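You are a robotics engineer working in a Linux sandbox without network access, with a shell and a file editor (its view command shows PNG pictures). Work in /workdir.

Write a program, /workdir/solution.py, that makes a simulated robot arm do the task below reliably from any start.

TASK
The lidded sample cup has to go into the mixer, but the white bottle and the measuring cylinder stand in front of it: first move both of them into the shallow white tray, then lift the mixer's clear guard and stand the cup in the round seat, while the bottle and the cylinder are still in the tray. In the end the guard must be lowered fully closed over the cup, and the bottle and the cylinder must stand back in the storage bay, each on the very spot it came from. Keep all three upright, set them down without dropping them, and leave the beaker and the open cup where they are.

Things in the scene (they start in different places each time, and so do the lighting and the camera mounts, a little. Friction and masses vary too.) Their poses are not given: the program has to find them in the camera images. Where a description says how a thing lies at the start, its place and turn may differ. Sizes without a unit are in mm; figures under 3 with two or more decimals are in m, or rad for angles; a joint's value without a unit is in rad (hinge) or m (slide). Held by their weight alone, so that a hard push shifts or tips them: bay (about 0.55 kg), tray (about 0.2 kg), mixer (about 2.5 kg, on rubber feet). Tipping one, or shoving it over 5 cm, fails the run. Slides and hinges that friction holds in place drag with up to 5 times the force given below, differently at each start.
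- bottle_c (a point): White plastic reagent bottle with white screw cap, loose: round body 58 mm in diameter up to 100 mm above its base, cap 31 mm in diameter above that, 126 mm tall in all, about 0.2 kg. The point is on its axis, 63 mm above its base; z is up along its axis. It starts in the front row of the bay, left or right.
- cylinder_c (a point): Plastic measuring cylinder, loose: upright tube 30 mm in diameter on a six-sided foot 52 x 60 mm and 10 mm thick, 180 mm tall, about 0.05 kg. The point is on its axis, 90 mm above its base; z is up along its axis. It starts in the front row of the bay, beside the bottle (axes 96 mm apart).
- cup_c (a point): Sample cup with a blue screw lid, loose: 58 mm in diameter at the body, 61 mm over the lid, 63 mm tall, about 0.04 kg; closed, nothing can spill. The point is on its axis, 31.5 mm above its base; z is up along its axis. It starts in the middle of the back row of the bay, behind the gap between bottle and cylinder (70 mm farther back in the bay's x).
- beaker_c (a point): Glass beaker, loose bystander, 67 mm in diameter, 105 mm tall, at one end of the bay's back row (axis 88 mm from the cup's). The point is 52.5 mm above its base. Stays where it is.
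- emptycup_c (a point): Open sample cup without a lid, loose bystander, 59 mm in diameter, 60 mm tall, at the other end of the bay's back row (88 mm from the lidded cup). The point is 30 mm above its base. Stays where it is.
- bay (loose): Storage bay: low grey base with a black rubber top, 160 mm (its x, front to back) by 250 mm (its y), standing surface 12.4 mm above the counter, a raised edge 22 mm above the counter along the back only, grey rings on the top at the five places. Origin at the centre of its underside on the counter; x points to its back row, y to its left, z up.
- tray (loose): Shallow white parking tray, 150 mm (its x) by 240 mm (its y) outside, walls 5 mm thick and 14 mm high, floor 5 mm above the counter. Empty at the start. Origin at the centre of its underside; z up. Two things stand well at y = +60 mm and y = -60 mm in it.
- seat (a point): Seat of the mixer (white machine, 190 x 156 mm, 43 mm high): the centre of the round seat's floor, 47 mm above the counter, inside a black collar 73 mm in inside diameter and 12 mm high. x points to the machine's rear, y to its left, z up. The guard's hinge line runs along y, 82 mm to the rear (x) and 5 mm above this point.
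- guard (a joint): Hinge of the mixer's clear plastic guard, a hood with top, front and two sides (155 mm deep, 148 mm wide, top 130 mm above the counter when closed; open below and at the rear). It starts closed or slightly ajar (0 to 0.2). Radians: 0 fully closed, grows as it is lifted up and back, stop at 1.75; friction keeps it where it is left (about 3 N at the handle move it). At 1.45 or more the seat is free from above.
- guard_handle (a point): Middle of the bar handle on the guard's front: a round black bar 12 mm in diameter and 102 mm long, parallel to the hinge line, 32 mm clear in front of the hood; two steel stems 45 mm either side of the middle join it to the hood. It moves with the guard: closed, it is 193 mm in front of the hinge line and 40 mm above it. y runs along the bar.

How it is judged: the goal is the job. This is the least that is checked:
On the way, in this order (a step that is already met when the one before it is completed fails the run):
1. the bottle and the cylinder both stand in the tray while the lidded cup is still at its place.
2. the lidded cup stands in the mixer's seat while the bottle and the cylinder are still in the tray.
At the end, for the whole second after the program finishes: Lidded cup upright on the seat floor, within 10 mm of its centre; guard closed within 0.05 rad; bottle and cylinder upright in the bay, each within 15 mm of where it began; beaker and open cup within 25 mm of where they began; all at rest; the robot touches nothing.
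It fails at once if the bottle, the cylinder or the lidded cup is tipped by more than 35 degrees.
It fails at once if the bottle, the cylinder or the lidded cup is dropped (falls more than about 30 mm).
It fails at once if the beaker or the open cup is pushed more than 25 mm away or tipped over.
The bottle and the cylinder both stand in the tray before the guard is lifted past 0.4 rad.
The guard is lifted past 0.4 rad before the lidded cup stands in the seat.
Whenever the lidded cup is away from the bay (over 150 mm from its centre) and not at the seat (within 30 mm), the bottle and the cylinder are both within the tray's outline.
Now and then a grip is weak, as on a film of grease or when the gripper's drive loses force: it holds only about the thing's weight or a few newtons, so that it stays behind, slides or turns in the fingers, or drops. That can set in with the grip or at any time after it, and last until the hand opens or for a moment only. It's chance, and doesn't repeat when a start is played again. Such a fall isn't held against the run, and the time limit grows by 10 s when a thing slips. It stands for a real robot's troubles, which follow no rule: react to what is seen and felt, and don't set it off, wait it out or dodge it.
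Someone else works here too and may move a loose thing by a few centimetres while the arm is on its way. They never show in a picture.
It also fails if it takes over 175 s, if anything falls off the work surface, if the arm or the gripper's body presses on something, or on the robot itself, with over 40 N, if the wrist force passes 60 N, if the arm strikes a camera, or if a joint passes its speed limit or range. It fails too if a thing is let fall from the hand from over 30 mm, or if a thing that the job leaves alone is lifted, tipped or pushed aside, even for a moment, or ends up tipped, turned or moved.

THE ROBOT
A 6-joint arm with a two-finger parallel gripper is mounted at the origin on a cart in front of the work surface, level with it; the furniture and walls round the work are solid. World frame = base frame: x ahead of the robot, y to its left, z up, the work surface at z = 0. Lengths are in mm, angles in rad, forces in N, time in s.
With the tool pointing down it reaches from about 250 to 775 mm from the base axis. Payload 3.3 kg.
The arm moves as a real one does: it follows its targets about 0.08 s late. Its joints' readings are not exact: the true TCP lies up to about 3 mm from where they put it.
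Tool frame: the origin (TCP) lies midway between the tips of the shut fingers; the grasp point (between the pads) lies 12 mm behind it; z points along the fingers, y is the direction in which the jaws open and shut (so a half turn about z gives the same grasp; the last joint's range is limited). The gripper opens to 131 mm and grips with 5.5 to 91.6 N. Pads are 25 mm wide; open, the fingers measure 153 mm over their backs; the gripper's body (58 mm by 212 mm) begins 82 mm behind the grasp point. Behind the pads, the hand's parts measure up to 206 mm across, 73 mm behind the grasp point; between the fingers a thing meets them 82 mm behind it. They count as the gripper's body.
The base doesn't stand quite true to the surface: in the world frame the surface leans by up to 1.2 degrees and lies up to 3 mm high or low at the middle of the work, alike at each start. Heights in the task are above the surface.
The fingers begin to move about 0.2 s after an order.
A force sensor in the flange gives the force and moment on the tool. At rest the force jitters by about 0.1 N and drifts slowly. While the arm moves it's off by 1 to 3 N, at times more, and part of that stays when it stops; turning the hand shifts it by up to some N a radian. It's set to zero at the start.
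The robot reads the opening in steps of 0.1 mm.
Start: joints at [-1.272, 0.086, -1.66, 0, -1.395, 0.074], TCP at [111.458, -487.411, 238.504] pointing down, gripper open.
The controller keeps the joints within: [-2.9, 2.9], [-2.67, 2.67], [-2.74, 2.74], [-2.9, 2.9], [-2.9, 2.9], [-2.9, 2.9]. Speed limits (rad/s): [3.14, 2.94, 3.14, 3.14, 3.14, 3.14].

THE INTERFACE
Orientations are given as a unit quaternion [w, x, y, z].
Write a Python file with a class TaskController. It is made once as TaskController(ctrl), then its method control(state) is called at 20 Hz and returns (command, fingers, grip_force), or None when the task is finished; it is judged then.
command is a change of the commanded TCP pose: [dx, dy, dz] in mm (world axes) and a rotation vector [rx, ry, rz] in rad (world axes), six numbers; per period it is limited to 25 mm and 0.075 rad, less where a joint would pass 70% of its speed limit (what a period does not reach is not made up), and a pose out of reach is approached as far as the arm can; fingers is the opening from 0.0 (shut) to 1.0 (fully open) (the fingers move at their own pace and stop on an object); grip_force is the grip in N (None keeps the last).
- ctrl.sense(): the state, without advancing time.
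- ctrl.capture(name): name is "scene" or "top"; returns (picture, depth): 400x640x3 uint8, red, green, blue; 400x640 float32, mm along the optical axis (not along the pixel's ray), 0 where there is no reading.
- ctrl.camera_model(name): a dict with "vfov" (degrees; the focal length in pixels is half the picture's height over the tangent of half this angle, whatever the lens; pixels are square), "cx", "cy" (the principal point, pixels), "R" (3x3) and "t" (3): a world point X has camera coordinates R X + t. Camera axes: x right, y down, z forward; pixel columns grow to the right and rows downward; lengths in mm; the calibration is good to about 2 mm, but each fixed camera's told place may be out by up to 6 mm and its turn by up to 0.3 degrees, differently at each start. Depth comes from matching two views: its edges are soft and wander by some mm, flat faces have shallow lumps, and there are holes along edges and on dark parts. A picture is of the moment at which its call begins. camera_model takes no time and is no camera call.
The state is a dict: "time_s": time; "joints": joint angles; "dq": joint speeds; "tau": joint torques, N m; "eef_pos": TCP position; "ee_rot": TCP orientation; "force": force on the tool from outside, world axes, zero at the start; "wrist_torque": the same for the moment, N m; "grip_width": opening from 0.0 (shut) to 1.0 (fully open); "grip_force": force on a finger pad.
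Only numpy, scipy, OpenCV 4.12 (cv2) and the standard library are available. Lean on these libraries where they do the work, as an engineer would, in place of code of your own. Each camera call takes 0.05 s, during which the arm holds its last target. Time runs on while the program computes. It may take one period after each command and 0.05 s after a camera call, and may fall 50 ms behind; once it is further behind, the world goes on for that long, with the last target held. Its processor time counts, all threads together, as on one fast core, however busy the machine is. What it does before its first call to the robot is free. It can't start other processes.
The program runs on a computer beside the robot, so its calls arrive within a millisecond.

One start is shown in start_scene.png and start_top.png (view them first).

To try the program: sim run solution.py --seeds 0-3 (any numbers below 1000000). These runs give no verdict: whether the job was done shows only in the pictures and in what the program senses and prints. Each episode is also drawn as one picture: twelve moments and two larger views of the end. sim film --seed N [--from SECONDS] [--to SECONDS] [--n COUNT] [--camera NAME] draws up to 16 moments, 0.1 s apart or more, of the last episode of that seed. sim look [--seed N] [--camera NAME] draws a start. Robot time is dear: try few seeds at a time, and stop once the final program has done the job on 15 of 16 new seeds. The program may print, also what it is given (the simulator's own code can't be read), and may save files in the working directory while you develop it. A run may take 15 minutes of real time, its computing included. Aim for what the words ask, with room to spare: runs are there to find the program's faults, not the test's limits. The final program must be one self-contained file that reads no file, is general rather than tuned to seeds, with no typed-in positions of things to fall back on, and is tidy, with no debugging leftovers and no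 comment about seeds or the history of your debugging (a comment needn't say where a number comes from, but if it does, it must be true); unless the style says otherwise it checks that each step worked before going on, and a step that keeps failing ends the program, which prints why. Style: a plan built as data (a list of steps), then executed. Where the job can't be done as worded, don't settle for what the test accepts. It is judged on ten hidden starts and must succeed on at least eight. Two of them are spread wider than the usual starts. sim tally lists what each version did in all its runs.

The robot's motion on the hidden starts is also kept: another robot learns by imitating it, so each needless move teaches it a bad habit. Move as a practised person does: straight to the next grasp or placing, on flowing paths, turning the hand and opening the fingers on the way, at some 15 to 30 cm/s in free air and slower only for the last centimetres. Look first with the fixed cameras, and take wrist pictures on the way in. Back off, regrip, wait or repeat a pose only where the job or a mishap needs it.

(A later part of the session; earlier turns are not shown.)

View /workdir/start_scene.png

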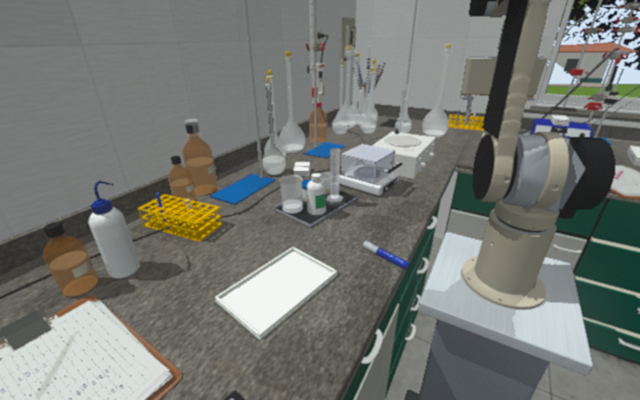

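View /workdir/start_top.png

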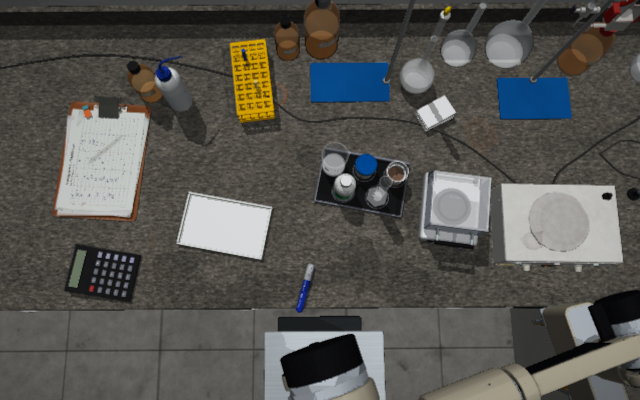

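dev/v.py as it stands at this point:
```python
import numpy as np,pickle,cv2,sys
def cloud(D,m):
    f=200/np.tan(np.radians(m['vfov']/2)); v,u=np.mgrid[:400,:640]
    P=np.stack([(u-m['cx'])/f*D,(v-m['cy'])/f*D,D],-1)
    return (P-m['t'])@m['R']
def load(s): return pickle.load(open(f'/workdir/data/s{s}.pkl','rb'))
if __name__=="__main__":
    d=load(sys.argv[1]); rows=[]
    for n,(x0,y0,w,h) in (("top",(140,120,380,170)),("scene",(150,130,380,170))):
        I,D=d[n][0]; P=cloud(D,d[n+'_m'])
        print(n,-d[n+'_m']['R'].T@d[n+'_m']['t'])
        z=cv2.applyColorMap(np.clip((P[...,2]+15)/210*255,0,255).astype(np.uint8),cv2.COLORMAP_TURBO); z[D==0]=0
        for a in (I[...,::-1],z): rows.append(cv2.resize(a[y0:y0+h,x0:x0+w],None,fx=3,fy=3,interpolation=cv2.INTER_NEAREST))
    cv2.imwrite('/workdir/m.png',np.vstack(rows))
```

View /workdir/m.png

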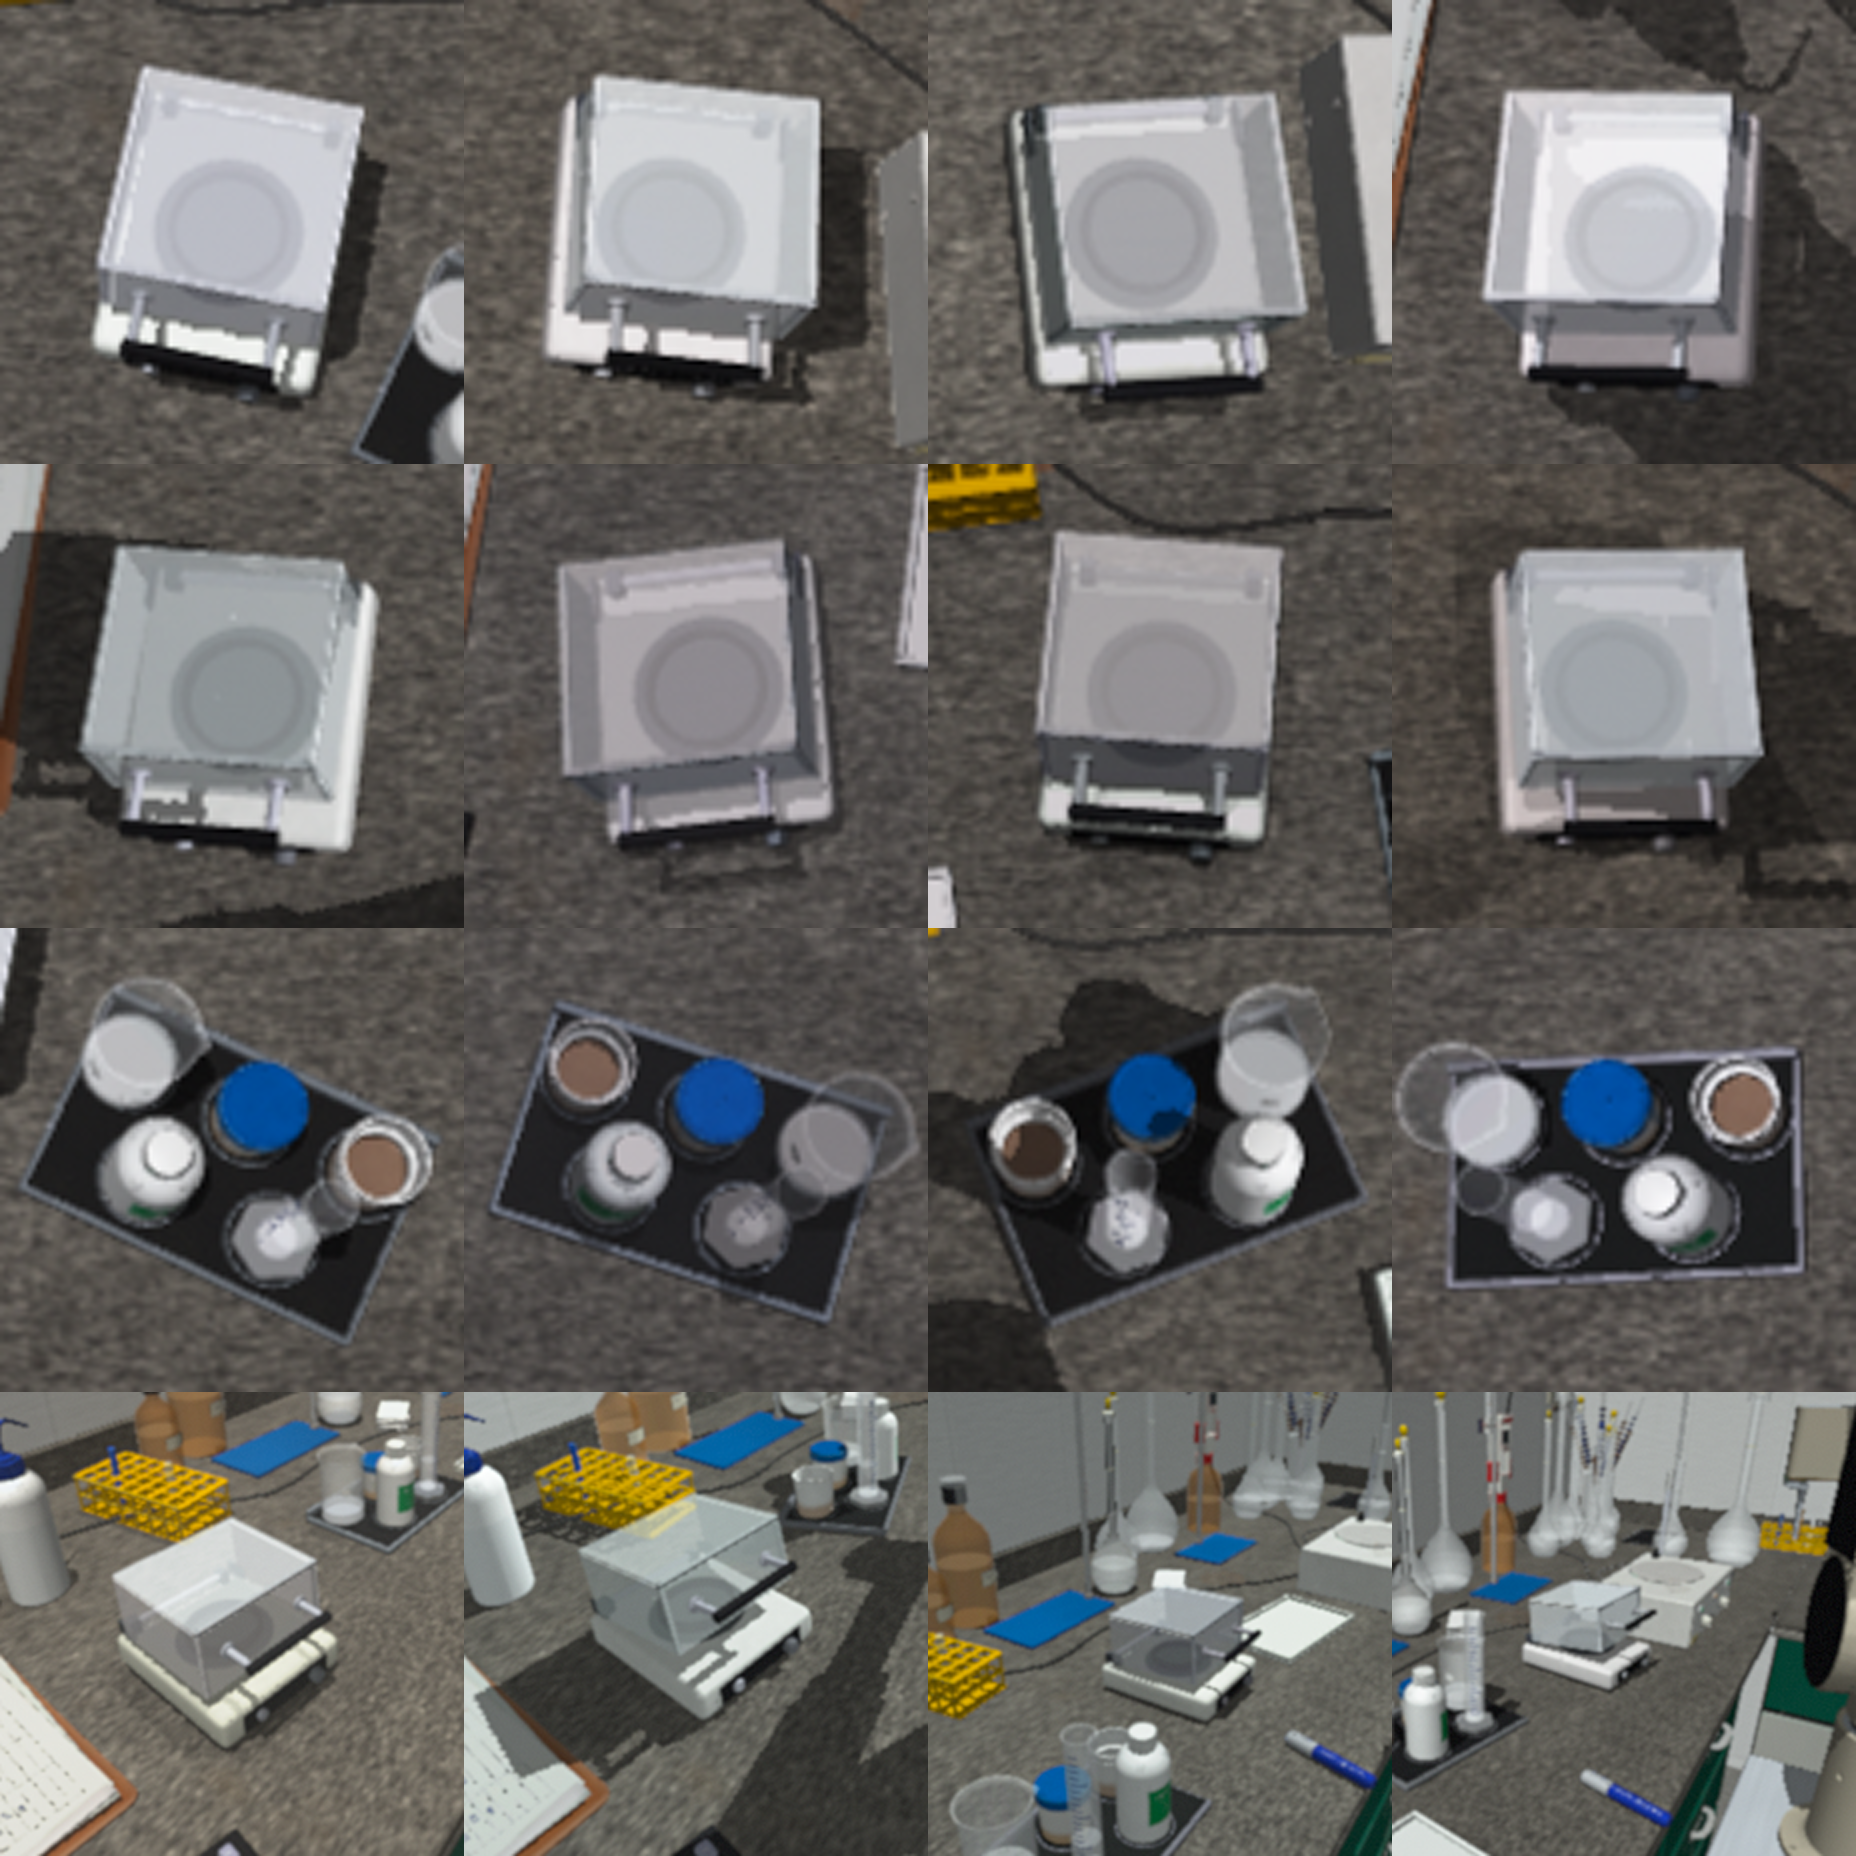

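```bash
cd /workdir; cat > dev/p1_head.py <<'E'
"""Put the lidded cup into the mixer, parking the bottle and the cylinder in the tray meanwhile.

The job is the list PLAN; TaskController carries it out step by step. Positions are kept in
the counter's frame: nearly the base frame, but with z = 0 on the work surface. Units are
mm, rad, N and s.
"""
from collections import deque
from dataclasses import dataclass

import cv2
import numpy as np
from scipy.ndimage import gaussian_filter1d
from scipy.optimize import least_squares
from scipy.spatial.transform import Rotation

cv2.setNumThreads(1)


# ---------------------------------------------------------------- the things

@dataclass(frozen=True)
class Vessel:
    """An upright round thing: its shape as (radius, from, to) sections, and how it is held."""
    sections: tuple
    lidded: bool
    tip_height: float = 0.0      # of the fingertips above its base while it is held
    grip_width: float = 0.0
    grip_force: float = 0.0

    @property
    def height(self):
        return self.sections[-1][2]

    @property
    def radius(self):
        return max(section[0] for section in self.sections)


VESSELS = {
    "cylinder": Vessel(((30, 0, 10), (15, 10, 180)), False, 138, 30, 15),
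    "bottle": Vessel(((29, 0, 100), (15.5, 100, 126)), True, 62, 58, 20),
    "cup": Vessel(((29, 0, 51), (30.5, 51, 63)), True, 33, 61, 15),
    "beaker": Vessel(((33.5, 0, 105),), False),
    "open cup": Vessel(((29.5, 0, 60),), False),
}
BAY_SIZE, BAY_FLOOR, BAY_RIM = (160, 250), 12.4, 4.0
BAY_ROW_GAP, BAY_FRONT_Y, BAY_BACK_Y, BAY_BACK_X = 70, 48, 88, 35
TRAY_SIZE, TRAY_FLOOR, TRAY_WALL, TRAY_SPOT_Y = (150, 240), 5.0, 14.0, 60
SEAT_FLOOR, COLLAR_TOP, SEAT_DISC_RADIUS = 47.0, 59.0, 52.0
HINGE = np.array([82.0, 0.0, 52.0])              # from the counter under the seat
HANDLE = np.array([-193.0, 0.0, 40.0])           # from the hinge, guard closed
HOOD_DEPTH, HOOD_WIDTH, HOOD_TOP = 155.0, 148.0, 78.0
BAR_WIDTH = 12.0
WORK_AREA = (250, 750, -520, 520)                # x and y range in which things are sought

JAW_SPAN = 131.0
HAND_HALF = (29.0, 106.0)                        # the hand's body, in tool x and y
HAND_UNDERSIDE, HAND_TOP = 85.0, 205.0           # behind the TCP


class StepFailed(Exception):
    """A step did not work and may be tried again."""


class JobFailed(Exception):
    """The job cannot go on."""


def on_frame(frame, points):
    """Points given in a frame (x, y, yaw), in the counter's frame. Both may be stacks."""
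    frame, points = np.asarray(frame), np.asarray(points)
    cos, sin = np.cos(frame[..., 2]), np.sin(frame[..., 2])
    x, y = points[..., 0], points[..., 1]
    return np.stack(np.broadcast_arrays(frame[..., 0] + cos * x - sin * y,
                                        frame[..., 1] + sin * x + cos * y, points[..., 2]), -1)


def in_frame(frame, point):
    """The inverse of on_frame for one point."""
    return on_frame((0, 0, -frame[2]), np.asarray(point) - (frame[0], frame[1], 0))


def on_guard(angle, points):
    """Points given from the hinge of the closed guard, in the mixer's frame at this angle."""
    points = np.asarray(points)
    cos, sin = np.cos(angle), np.sin(angle)
    x, y, z = points[..., 0], points[..., 1], points[..., 2]
    turned = np.broadcast_arrays(cos * x + sin * z, y, cos * z - sin * x)
    return np.stack(turned, -1) + HINGE.astype(points.dtype)


def grid(*axes):
    """Every combination of the axes' values, one to a row."""
    return np.stack(np.meshgrid(*axes, indexing="ij"), -1).reshape(-1, len(axes))


E
cat > dev/p2_vision.py <<'E'
# ---------------------------------------------------------------- cameras

class Camera:
    """A pinhole camera whose axes (columns) and centre can be corrected."""

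    def __init__(self, model):
        self.focal = 200 / np.tan(np.radians(model["vfov"]) / 2)
        self.principal = np.array([model["cx"], model["cy"]])
        self.axes = np.array(model["R"]).T
        self.centre = -self.axes @ model["t"]
        self.depth_scale = 1.0

    def project(self, points):
        """Column, row and depth of points."""
        local = (points.reshape(-1, 3) - self.centre).astype("f4") @ self.axes.astype("f4")
        local = local.reshape(points.shape)
        depth = np.maximum(local[..., 2], 1)
        scale = float(self.focal) / depth
        cx, cy = self.principal.astype("f4")
        return local[..., 0] * scale + cx, local[..., 1] * scale + cy, depth

    def rays(self, columns, rows):
        """Pixel rays of unit depth."""
        x, y = (columns - self.principal[0]) / self.focal, (rows - self.principal[1]) / self.focal
        return np.stack([x, y, np.ones_like(x)], -1) @ self.axes.T


class View:
    """One picture with its depth."""

    def __init__(self, camera, picture, depth):
        self.camera, self.picture = camera, picture
        self.raw_depth = cv2.medianBlur(depth, 3)
        grey = cv2.cvtColor(picture, cv2.COLOR_RGB2GRAY).astype("f4")
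        self.light = cv2.log(grey + 15)

    def cloud(self, stride=1):
        """The point seen by every stride-th pixel; NaN where there is no reading."""
        rows, columns = np.mgrid[:400:stride, :640:stride]
        depth = self.raw_depth[::stride, ::stride] * self.camera.depth_scale
        depth = np.where(depth > 0, depth, np.nan)
        return self.camera.centre + self.camera.rays(columns, rows) * depth[..., None]

    def sample(self, image, points):
        """The image's values at an (n, m) array of points."""
        columns, rows, _ = self.camera.project(points)
        return cv2.remap(image, columns, rows, cv2.INTER_LINEAR, borderMode=cv2.BORDER_REPLICATE)

    def beyond(self, points):
        """How far behind each point the surface seen there lies; NaN without a reading."""
        columns, rows, depth = self.camera.project(points)
        seen = cv2.remap(self.raw_depth, columns, rows, cv2.INTER_NEAREST)
        return np.where(seen > 0, seen * float(self.camera.depth_scale) - depth, np.nan)


def work_grid(step, height=0.0):
    """A level raster of points over the work area."""
    x0, x1, y0, y1 = WORK_AREA
    x, y = np.mgrid[x0:x1:step, y0:y1:step]
    return np.stack([x, y, np.full(x.shape, height)], -1)


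def in_work_area(points):
    x0, x1, y0, y1 = WORK_AREA
    x, y = points[..., 0], points[..., 1]
    return (x > x0) & (x < x1) & (y > y0) & (y < y1)


def counter_points(view):
    """A sample of points on the bare counter, and the plane (slope x, slope y, z) they lie in."""
    points = view.cloud(4).reshape(-1, 3)
    points = points[in_work_area(points) & (np.abs(points[:, 2]) < 30)]
    terms = np.c_[points[:, :2], np.ones(len(points))]
    light = view.sample(view.light, points[None])[0]
    dull = keep = light < np.median(light) + 0.35
    for tolerance in (10, 6, 5, 4, 4):
        plane = np.linalg.lstsq(terms[keep], points[keep, 2], rcond=None)[0]
        keep = dull & (np.abs(points[:, 2] - terms @ plane) < tolerance)
    return points[keep][::max(1, keep.sum() // 600)], plane


def counter_ties(views, planes):
    """Pairs of points, one by each camera, that show the same patch of the counter's grain."""
    step, size, reach = 2.0, 40, 12
    rasters, grains, masks = [], [], []
    for view, plane in zip(views, planes):
        raster = work_grid(step)
        raster[..., 2] = raster[..., :2] @ plane[:2] + plane[2]
        light = view.sample(view.light, raster)
        bare = (np.abs(view.beyond(raster)) < 14) & (light < np.median(light) + 0.45)
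        mask = cv2.erode(cv2.medianBlur(bare.astype("u1"), 5), np.ones((9, 9)))
        grain = cv2.GaussianBlur(light, (0, 0), 1) - cv2.GaussianBlur(light, (0, 0), 4)
        rasters.append(raster)
        grains.append(np.clip(grain, -0.05, 0.05) * mask)
        masks.append(mask)
    ties = []
    height, width = masks[0].shape
    for i, j in grid(range(reach, height - size - reach, size),
                     range(reach, width - size - reach, size)):
        patch = np.s_[i:i + size, j:j + size]
        if (masks[0][patch] & masks[1][patch]).mean() < 0.4:
            continue
        around = grains[0][i - reach:i + size + reach, j - reach:j + size + reach]
        fit = cv2.matchTemplate(around, grains[1][patch], cv2.TM_CCORR_NORMED)
        _, best, _, (u, v) = cv2.minMaxLoc(fit)
        if best > 0.55 and 0 < min(u, v) and max(u, v) < 2 * reach:
            before = np.array([fit[v - 1, u], fit[v, u - 1]])
            after = np.array([fit[v + 1, u], fit[v, u + 1]])
            shift = step * ((v, u) + (before - after) / (2 * (before + after - 2 * best)) - reach)
            middle = (i + size // 2, j + size // 2)
            ties.append((rasters[0][middle] + (*shift, shift @ planes[0][:2]), rasters[1][middle]))
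    return np.reshape(ties, (-1, 2, 3))


def align_cameras(views):
    """Make the two cameras agree with each other and move them into the counter's frame.

    Each camera's place, turn and depth scale are corrected so that both see one flat counter
    with its grain in one place. Returns that frame's rotation and origin in the base frame.
    """
    cameras = [view.camera for view in views]
    points, planes = zip(*map(counter_points, views))
    ties = counter_ties(views, planes)
    spread = np.tile([3.5] * 3 + [0.003] * 3 + [0.004], 2)

    def residuals(values):
        corrections, plane = (values[:14] * spread).reshape(2, 7), values[14:]
        normal = np.array([-plane[0] / 500, -plane[1] / 500, 1])
        flatness, hits = [], []
        for k, (camera, correction) in enumerate(zip(cameras, corrections)):
            centre, turn = camera.centre + correction[:3], Rotation.from_rotvec(correction[3:6])
            seen = centre + turn.apply(points[k] - camera.centre) * (1 + correction[6])
            flatness.append((seen @ normal - plane[2]) / 6)
            rays = (ties[:, k] - camera.centre) @ turn.as_matrix().T
            hits.append(centre + rays * ((plane[2] - centre @ normal) / (rays @ normal))[:, None])
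        mismatch = np.arcsinh((hits[0] - hits[1])[:, :2].ravel())
        return np.r_[values[:14], plane[2] / 8, np.concatenate(flatness), mismatch]

    values = least_squares(residuals, np.zeros(17), method="lm", ftol=1e-4).x
    lean = Rotation.from_rotvec([values[15] / 500, -values[14] / 500, 0])
    origin = np.array([0, 0, values[16]])
    for camera, correction in zip(cameras, (values[:14] * spread).reshape(2, 7)):
        camera.centre = lean.inv().apply(camera.centre + correction[:3] - origin)
        camera.axes = (lean.inv() * Rotation.from_rotvec(correction[3:6])).as_matrix() @ camera.axes
        camera.depth_scale = 1 + correction[6]
    return lean, origin


class HandEye:
    """Where the counter's frame lies in the base frame, refined from pictures of the hand."""

    PIVOT = np.array([450.0, 0.0, 150.0])
    FACES = [(axis, sign) for axis in (0, 1) for sign in (-1, 1)] + [(2, -1)]

    def __init__(self, lean, origin):
        self.first_guess = self.rotation, self.origin = lean, origin
        self.information = np.diag(1 / np.array([4, 4, 3, 0.002, 0.002, 0.002]) ** 2)
        self.evidence = np.zeros(6)
        self.correction = np.zeros(6)

    def to_base(self, position, rotation):
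        return self.rotation.apply(position) + self.origin, self.rotation * rotation

    def to_counter(self, position, rotation):
        back = self.rotation.inv()
        return back.apply(position - self.origin), back * rotation

    def observe(self, view, position, rotation):
        """Compare the flat faces of the hand's body in a view with the hand's reported pose."""
        tcp, turn = self.to_counter(position, rotation)
        axes = turn.as_matrix()
        local = (view.cloud(2).reshape(-1, 3) - tcp) @ axes
        local = local[(np.abs(local - (0, 0, -150)) < (50, 130, 80)).all(1)]
        eye = (view.camera.centre - tcp) @ axes
        face_at = np.array([*HAND_HALF, HAND_TOP])
        shift, rows = np.zeros(3), []
        for _ in range(3):
            rows = []
            for axis, sign in self.FACES:
                x, y, z = np.abs(local - shift).T
                flat = ((y < 85) & (z > 115) & (z < 190), (x < 15) & (z > 115) & (z < 190),
                        (x < 17) & (y > 45) & (y < 90))[axis]
                gap = sign * local[:, axis] - face_at[axis]
                face = flat & (np.abs(gap - sign * shift[axis]) < 14)
                if face.sum() < 10:
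                    continue
                middle = local[face].mean(0)
                facing = sign * (eye - middle)[axis] / np.linalg.norm(eye - middle)
                if facing > 0.35:
                    shift[axis] = sign * np.median(gap[face])
                    rows.append((axes[:, axis], tcp + axes @ middle, shift[axis]))
        for normal, point, offset in rows:
            row = np.r_[normal, np.cross(point - self.PIVOT, normal)]
            self.information += np.outer(row, row) / 1.5 ** 2
            self.evidence += row * (row @ self.correction - offset) / 1.5 ** 2
        self.correction = np.linalg.solve(self.information, self.evidence)
        lean, origin = self.first_guess
        turn = Rotation.from_rotvec(self.correction[3:])
        self.rotation = lean * turn
        self.origin = origin + lean.apply(self.correction[:3] + self.PIVOT - turn.apply(self.PIVOT))


# ---------------------------------------------------------------- finding things

def best_pose(score, guess, spans, steps, rounds=4):
    """The pose near guess that scores highest: a grid search, then ever finer ones round it."""
    steps = np.array(steps, float)
    axes = [np.arange(-(span // step), span // step + 1) * step for span, step in zip(spans, steps)]
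    pose = np.array(guess, float)
    for _ in range(rounds + 1):
        poses = pose + grid(*axes)
        scores = np.concatenate([score(part) for part in np.array_split(
            poses.astype("f4"), 1 + len(poses) // 1000)])
        pose = poses[scores.argmax()]
        steps *= 0.6
        axes = [(-step, 0, step) if span else (0,) for span, step in zip(spans, steps)]
    return pose, float(scores.max())


def contrast(view, bright, dark, full):
    """From -1 to 1 for each pose: how much lighter the bright points are than the dark ones."""
    step = view.sample(view.light, bright) - view.sample(view.light, dark)
    return np.tanh(step / full).mean(-1)


def hidden(view, points, margin=90):
    """The share of the points that have something well in front of them."""
    return float(np.mean(view.beyond(points.reshape(1, -1, 3)) < -margin))


def rectangle(size, grow, height, count=12):
    """Points along the sides of a level rectangle, moved outward by grow."""
    along = np.linspace(-0.45, 0.45, count)
    sides = [grid([sign * (size[0] / 2 + grow)], along * size[1], [height]) for sign in (-1, 1)]
    sides += [grid(along * size[0], [sign * (size[1] / 2 + grow)], [height]) for sign in (-1, 1)]
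    return np.concatenate(sides).astype("f4")


def circle(radius, height, angles=np.arange(24) * np.pi / 12):
    return np.c_[radius * np.cos(angles), radius * np.sin(angles),
                 np.full(len(angles), height)].astype("f4")


def fit_outline(view, guess, size, height, bright, dark):
    """Frame and score of a rectangle that is lighter at the outward offset bright than at dark."""
    def score(poses):
        bright_points, dark_points = (on_frame(poses[:, None], rectangle(size, grow, height))
                                      for grow in (bright, dark))
        return contrast(view, bright_points, dark_points, 0.7)

    pose, quality = best_pose(score, guess, (5, 5, 0.025), (2.4, 2.4, 0.02))
    if quality < 0.6:
        pose, quality = best_pose(score, guess, (50, 50, 0.25), (4, 4, 0.04), rounds=6)
    return pose, quality


def fit_tray(top, guess):
    return fit_outline(top, guess, TRAY_SIZE, TRAY_WALL - 3, -3, 3)


def fit_bay(top, guess):
    return fit_outline(top, guess, BAY_SIZE, BAY_FLOOR, -BAY_RIM / 2, -BAY_RIM - 3)


def fit_mixer(views, guess, spans, steps):
    """(x, y, yaw, guard angle) and score, from the disc round the seat, the hood and the bar."""
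    top = views[0]
    hood_middle = np.array([-HOOD_DEPTH / 2, 0, 0], "f4")
    hood = [rectangle((HOOD_DEPTH, HOOD_WIDTH), grow, HOOD_TOP, 8) + hood_middle
            for grow in (-2.5, 2.5)]
    disc = [circle(SEAT_DISC_RADIUS + grow, SEAT_FLOOR) for grow in (3, -3)]
    bar = np.tile(grid([0], np.linspace(-36, 36, 6), [0]) + HANDLE, (2, 1)).astype("f4")

    def score(poses):
        frames, angles = poses[:, None, :3], poses[:, None, 3]
        total = contrast(top, *(on_frame(frames, points) for points in disc), 0.12)
        edges = [on_frame(frames, on_guard(angles, points)) for points in hood]
        total += contrast(top, *edges, 0.6)
        axis = on_frame(frames, on_guard(angles, bar))
        for view in views:
            along = on_frame((0, 0, guess[2]), (0, 1, 0))
            across = np.cross(view.camera.centre - axis[0, 0], along)
            beside = np.repeat([[-1], [1]], 6, 0) * across / np.linalg.norm(across)
            total += 0.5 * contrast(view, axis + 9 * beside, axis + 3 * beside, 0.7)
        return total / (2 + 0.5 * len(views))

    return best_pose(score, guess, spans, steps, rounds=6)


def fit_seat(top, guess):
    """Centre and score of the dark disc round the seat."""
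    def score(poses):
        return contrast(top, *(on_frame(poses[:, None], circle(SEAT_DISC_RADIUS + grow, SEAT_FLOOR))
                               for grow in (3, -3)), 1.0)

    pose, quality = best_pose(score, (*guess[:2], 0), (45, 45, 0), (3, 3, 1))
    return pose[:2], quality


def vessel_probes(vessel, camera, base):
    """Points on the side of a vessel that a camera sees, and points just outside its outline."""
    toward = camera.centre - base
    facing = np.arctan2(toward[1], toward[0])
    steep = toward[2] > 1.5 * np.hypot(*toward[:2])
    solid, clear = [], []
    for radius, low, high in vessel.sections:
        if high - low > 20:
            for height in np.arange(high - 10, max(low, 25), -12):
                if not steep:
                    solid.append(circle(radius, height, facing + np.linspace(-0.7, 0.7, 5)))
                clear.append(circle(radius + 9, height, facing + np.array([-1.57, 1.57])))
    if steep and not vessel.lidded:
        radius, low, high = vessel.sections[-1]
        solid += [circle(0, height, np.zeros(1)) for height in np.arange(high - 10, low + 30, -6)]
    if vessel.lidded:
        radius, _, high = vessel.sections[-1]
        solid += [circle(share * radius, high, np.arange(8) * np.pi / 4) for share in (0.3, 0.7)]
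        if steep:
            clear.append(circle(radius + 9, high, np.arange(12) * np.pi / 6))
    return np.concatenate(solid), np.concatenate(clear)


def fit_vessel(views, vessel, guess, span=48, rise=0):
    """Base point of an upright vessel near guess, from depth, and the share of it that was seen."""
    probes = [vessel_probes(vessel, view.camera, guess) for view in views]

    def score(poses):
        total = 0
        for view, (solid, clear) in zip(views, probes):
            gap = np.nan_to_num(view.beyond(poses[:, None] + solid), nan=-99)
            total += (1 / (1 + (gap / 8) ** 2) - 0.5 * (gap > 30)).mean(-1)
            gap = np.nan_to_num(view.beyond(poses[:, None] + clear), nan=99)
            total -= 0.7 * (1 / (1 + (gap / 20) ** 2)).mean(-1)
        return total

    return best_pose(score, guess, (span, span, rise), (4, 4, 6))


def blueness(view):
    """From 0 to 1 for each pixel: how much it has the lid's colour."""
    red, _, blue = cv2.split(view.picture.astype("f4"))
    return np.clip((blue - red) / (blue + red + 20) / 0.55, 0, 1)


def fit_lid(top, guess, span=48):
    """Base point of the cup near guess, from its blue lid, and a score."""
    cup, blue = VESSELS["cup"], blueness(top)
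    inner, outer = (circle(cup.radius + grow, cup.height - 5) for grow in (-3, 4))

    def score(poses):
        return (top.sample(blue, poses[:, None] + inner)
                - top.sample(blue, poses[:, None] + outer)).mean(-1)

    return best_pose(score, guess, (span, span, 0), (4, 4, 1))


def find_block(raster, mask, size, step):
    """The frame (x, y, yaw) in which a rectangle is most filled by mask and least surrounded."""
    half = int(np.hypot(*size) / 2 / step) + 6
    offsets = grid(*[np.arange(-half, half + 1) * step] * 2, [0])
    best = (-np.inf, None)
    for yaw in np.arange(-0.8, 0.81, 0.1):
        outside = (np.abs(on_frame((0, 0, -yaw), offsets)[:, :2]) - np.divide(size, 2)).max(1)
        kernel = (outside < 0) - 1.5 * ((outside > 4) & (outside < 24))
        fit = cv2.filter2D(mask.astype("f4"), -1, kernel.reshape(2 * half + 1, -1),
                           borderType=cv2.BORDER_REPLICATE)
        _, score, _, (column, row) = cv2.minMaxLoc(fit)
        if score > best[0]:
            best = (score, np.r_[raster[row, column, :2], yaw])
    return best[1]


def survey(top, scene):
    """Find everything in the first pair of pictures: the frames and the vessels' base points."""
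    step = 6.0
    raster = work_grid(step, TRAY_FLOOR)
    light = top.sample(top.light, raster)
    white = (light > np.median(light) + 0.35) & (np.abs(top.beyond(raster)) < 18)
    tray, tray_quality = fit_tray(top, find_block(raster, white, TRAY_SIZE, step))

    raster = work_grid(step, HINGE[2] + HOOD_TOP + 8)
    hood = find_block(raster, np.abs(top.beyond(raster)) < 28, (HOOD_DEPTH, HOOD_WIDTH), step)
    guess = (*on_frame(hood, (-12, 0, 0))[:2], hood[2], 0.1)
    mixer, mixer_quality = fit_mixer((top, scene), guess, (16, 12, 0.13, 0.11), (4, 4, 0.04, 0.05))

    cup = VESSELS["cup"]
    raster = work_grid(step, BAY_FLOOR + cup.height)
    lid = top.sample(blueness(top), raster) * (np.abs(top.beyond(raster)) < 20)
    column, row = cv2.minMaxLoc(cv2.blur(lid, (9, 9)))[3]
    lid, lid_quality = fit_lid(top, (*raster[row, column, :2], BAY_FLOOR), 12)

    guesses = [(*on_frame((*lid[:2], yaw), (-BAY_BACK_X, 0, 0))[:2], yaw)
               for yaw in np.arange(-0.8, 0.81, 0.02)]
    frames = np.array(guesses)[:, None]
    dark = top.sample(top.light, on_frame(frames, rectangle(BAY_SIZE, -12, BAY_FLOOR)))
    outside = top.sample(top.light, on_frame(frames, rectangle(BAY_SIZE, 6, BAY_FLOOR)))
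    bay, bay_quality = fit_bay(top, guesses[np.tanh((outside - dark) / 0.5).mean(1).argmax()])

    def front_row(side):
        return [fit_vessel((top, scene), VESSELS[name], on_frame(
            bay, (BAY_BACK_X - BAY_ROW_GAP, sign * BAY_FRONT_Y, BAY_FLOOR)), 12)
            for name, sign in (("bottle", side), ("cylinder", -side))]

    bottle, cylinder = max(map(front_row, (-1, 1)), key=lambda fits: fits[0][1] + fits[1][1])
    ends = [on_frame(bay, (BAY_BACK_X, side * BAY_BACK_Y, BAY_FLOOR)) for side in (-1, 1)]
    ends.sort(key=lambda base: hidden(top, base + circle(31, 80), 0))
    qualities = {"tray": tray_quality, "mixer": mixer_quality, "cup": lid_quality,
                 "bay": bay_quality, "bottle": bottle[1], "cylinder": cylinder[1]}
    frames = {"tray": tray, "bay": bay, "mixer": mixer[:3]}
    bases = {"cup": lid, "bottle": bottle[0], "cylinder": cylinder[0],
             "open cup": ends[0], "beaker": ends[1]}
    return frames, bases, mixer[3], qualities


E
cat > dev/t1.py <<'E'
import sys,time,pickle
exec(open('/workdir/dev/p1_head.py').read()+open('/workdir/dev/p2_vision.py').read())
np.set_printoptions(precision=1,suppress=True,linewidth=200)
def setup(s,k=0):
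    d=pickle.load(open(f'/workdir/data/s{s}.pkl','rb'))
    V=[View(Camera(d[n+'_m']),*d[n][k]) for n in ('top','scene')]
    return V,align_cameras(V)
def draw(view,sets,c,half=62,z=3):
    u,v,_=view.camera.project(np.array([c],float)); u,v=int(u[0]),int(v[0])
    I=cv2.copyMakeBorder(view.picture[...,::-1],half,half,half,half,0)[v:v+2*half,u:u+2*half]; I=cv2.resize(I,None,fx=z,fy=z,interpolation=cv2.INTER_CUBIC)
    for P in sets:
        a,b,_=view.camera.project(P)
        for x,y in zip(a,b): cv2.circle(I,(int((x-u+half+.5)*z),int((y-v+half+.5)*z)),1,(0,0,255),-1)
    return I
if __name__=="__main__":
  T=[]
  for s in range(24):
    t0=time.process_time(); V,(lean,o)=setup(s); t1=time.process_time()
    F,B,ang,q=survey(*V); t2=time.process_time()
    print(s,'%.2f %.2f'%(t1-t0,t2-t1),np.degrees(lean.as_rotvec()[:2]).round(2),o[2].round(1),'%.2f'%ang,' '.join('%.2f'%x for x in q.values()),*[in_frame(F['bay'],B[n])[:2] for n in ('cup','bottle','cylinder')],*[F[k]*(1,1,57.3) for k in F])
    m=F['mixer']
    S=[on_frame(F['tray'],rectangle(TRAY_SIZE,0,11)),on_frame(F['bay'],rectangle(BAY_SIZE,0,12)),on_frame(m,circle(52,47)),on_frame(m,on_guard(ang,rectangle((155,148),0,78)-(77.5,0,0))),on_frame(m,on_guard(ang,HANDLE+grid([0],[-51,0,51],[0])))]
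    S+=[B[n]+circle(VESSELS[n].sections[-1][0],VESSELS[n].height) for n in B]+[B['cylinder']+circle(28,10)]
    T.append(np.hstack([draw(V[0],S,(*F[k][:2],50),52) for k in ('bay','mixer')]+[draw(V[1],S,(*F['mixer'][:2],80),52)]))
  for k in (0,1): cv2.imwrite(f'/workdir/m{k}.png',np.vstack([np.hstack(T[i:i+2]) for i in range(12*k,12*k+12,2)]))
E
OMP_NUM_THREADS=1 python3 dev/t1.py
```

View /workdir/m0.png

```text
0 0.06 0.10 [0.9 0.2] 2.6 0.11 0.82 0.61 0.95 0.47 1.38 0.92 [32.2  0.4] [-41.3  48.3] [-49.4 -44.3] [472.9 340.3   4.9] [ 433.4 -210.3  -26.1] [562.6  19.5 -11.3]
1 0.06 0.09 [0.9 0. ] -5.4 0.13 0.80 0.68 0.95 0.59 1.50 0.93 [32. -0.] [-37.4  46.5] [-40.  -45.1] [ 534.2 -249.8   -2.1] [494.9 373.2  -1.1] [612.9  -8.4   0.6]
2 0.06 0.09 [ 1. -0.] -5.8 0.14 0.81 0.61 0.95 0.54 1.43 0.80 [33.3  2.7] [-38.2  46.8] [-36.6 -48.3] [426.6 347.3  -9.9] [572.   39.5 -12.5] [ 476.8 -309.1   -7.7]
3 0.05 0.09 [0.6 0.1] -1.2 0.04 0.79 0.59 0.91 0.59 1.62 0.85 [36.4 -0.9] [-36.5 -46.5] [-36.5  48.4] [ 477.2 -302.8   -7.6] [430.7 324.2   2. ] [539.8 -16.4   1.1]
4 0.05 0.09 [0.8 0.2] -1.2 0.05 0.76 0.65 0.95 0.56 1.36 0.76 [35.3  1.3] [-34.9  49.4] [-43.9 -40.2] [423.7 301.3  -7.6] [514.  -65.3   4. ] [ 411.3 -336.    -1. ]
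5 0.05 0.07 [0.8 0.1] -2.3 0.04 0.76 0.71 0.98 0.69 1.30 0.85 [32.5  2.2] [-34.2  48.9] [-45.9 -36.2] [529.9 -31.3 -10.7] [ 396.3 -293.1  -20.8] [481.4 321.8  -6. ]
6 0.05 0.09 [ 0.8 -0. ] 1.4 0.12 0.71 0.64 0.91 0.55 1.47 0.83 [32.4  0.1] [-37.2  47.9] [-48.  -39.7] [539.6  87.2  -3.6] [ 447.6 -238.5  -17.4] [442.5 333.8   8.3]
7 0.05 0.07 [ 0.9 -0. ] -4.5 0.14 0.80 0.63 0.93 0.68 1.47 0.97 [32.7  1. ] [-38.5  48.4] [-43.2 -40.5] [405.8 308.9   7.5] [ 509.7 -230.1    7.3] [609.2  49.7  -5.7]
8 0.05 0.10 [ 0.8 -0.1] -1.9 0.02 0.73 0.62 0.96 0.57 1.56 0.82 [32.2 -0.4] [-37.6  51. ] [-40.1 -48.1] [ 463.4 -318.4   -3.1] [563.8 -35.9  -1. ] [513.7 367.5  -5.9]
9 0.05 0.09 [0.8 0. ] -2.6 0.01 0.77 0.65 0.96 0.60 0.76 0.79 [35.8  2.1] [-39.4 -42.1] [-32.4  59.8] [529.6 270.4   9.6] [ 452.5 -281.8   20.2] [605.6  22.   -9.9]
10 0.05 0.09 [1. 0.] -2.6 0.06 0.77 0.61 0.94 0.55 1.23 0.91 [35.  -0.6] [-36.8  50.8] [-45.4 -36.7] [424.3 266.9   7.8] [ 455.4 -293.2   -7.5] [613.6 -39.3  -3.9]
11 0.05 0.09 [0.8 0.2] -0.9 0.09 0.83 0.68 0.92 0.46 1.39 0.69 [32.   0.4] [-37.6  45. ] [-38.  -49.7] [ 462.2 -289.4   -8.2] [582.5 -12.1 -21.4] [530.  332.1  -0.5]
12 0.05 0.08 [ 0.8 -0.1] -3.4 0.04 0.78 0.66 0.93 0.62 0.73 0.93 [36.   1.8] [-37.6 -46.4] [-38.6  57.4] [397.  284.2  -8.8] [ 430.4 -235.7   13.4] [621.4  41.8   0.7]
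13 0.06 0.09 [ 0.8 -0. ] 1.8 0.11 0.80 0.63 0.94 0.53 1.54 0.89 [35.6  1.5] [-38.4 -45.3] [-43.8  58.2] [383.5 325.1 -11.4] [ 401.  -263.8   -6.9] [564.1  14.1   6.8]
14 0.05 0.09 [0.8 0.1] -0.5 0.07 0.82 0.61 0.95 0.58 1.11 0.87 [33.5 -0.2] [-38.8 -50.7] [-37.7  48.2] [ 399.1 -206.8    5. ] [388.2 325.3  23.8] [583.7  25.3  -9.9]
15 0.05 0.09 [0.9 0.1] -1.1 0.06 0.72 0.64 0.96 0.52 1.44 0.66 [35.5  0. ] [-37.7 -49.2] [-36.6  45.6] [ 456.9 -308.2   -3.5] [516.6  -9.2 -23.7] [396.8 349.7   7.5]
16 0.06 0.09 [ 0.8 -0. ] -4.3 0.04 0.77 0.57 0.93 0.59 1.50 0.74 [33.1 -0.3] [-37.4 -48.9] [-49.4  54.2] [532.2 270.2   8.2] [ 446.2 -268.4  -21.6] [620.2 -38.9   3.1]
17 0.05 0.09 [0.9 0.1] -2.3 0.13 0.75 0.63 0.96 0.45 1.47 0.84 [33.4  0. ] [-37.6 -48.1] [-47.5  51.5] [ 420.7 -289.8    2.5] [555.6 -23.4 -14.9] [411.3 334.7   2.3]
18 0.05 0.10 [1. 0.] -5.4 0.05 0.80 0.66 0.94 0.48 1.55 1.10 [33.5  1.5] [-37.9  49.8] [-45.7 -45.9] [ 551.2 -259.1    1.8] [621.2  32.3  -0.4] [416.1 371.8   5.1]
19 0.05 0.09 [0.8 0.2] -2.4 0.14 0.80 0.68 0.92 0.49 1.58 0.86 [35.2  0.3] [-35.   45.2] [-36.  -47.5] [ 402.4 -218.8    1.1] [502.9 324.3 -31.7] [621.1 -69.4  -1.2]
20 0.05 0.09 [ 0.7 -0. ] 2.6 0.15 0.75 0.62 0.96 0.42 1.07 0.77 [34.8  0.3] [-41.6 -45.5] [-40.3  46.7] [ 440.8 -308.9   11.2] [575.2 -30.8  21. ] [522.5 345.2  -5.6]
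21 0.06 0.09 [ 1.  -0.1] 1.4 0.13 0.71 0.58 0.93 0.52 1.34 0.85 [33.9  0.1] [-35.8 -46.6] [-48.8  56.7] [555.3  97.5  -8.8] [ 492.2 -230.3  -15. ] [472.5 356.5   3.4]
22 0.05 0.07 [0.9 0.1] -0.9 0.18 0.75 0.56 0.95 0.61 1.35 0.79 [32.3 -1.6] [-40.4 -48.6] [-48.   56.6] [606.4   6.7   7.7] [ 522.8 -273.6   -7.2] [527.7 304.4 -10. ]
23 0.05 0.09 [0.8 0. ] -2.8 0.11 0.83 0.55 0.96 0.57 1.37 0.81 [34.4  0.5] [-37.1 -48.8] [-36.8  47.3] [396.9 314.   -6.6] [561.7 121.8  -5.9] [ 487.4 -270.6   -3.1]
```

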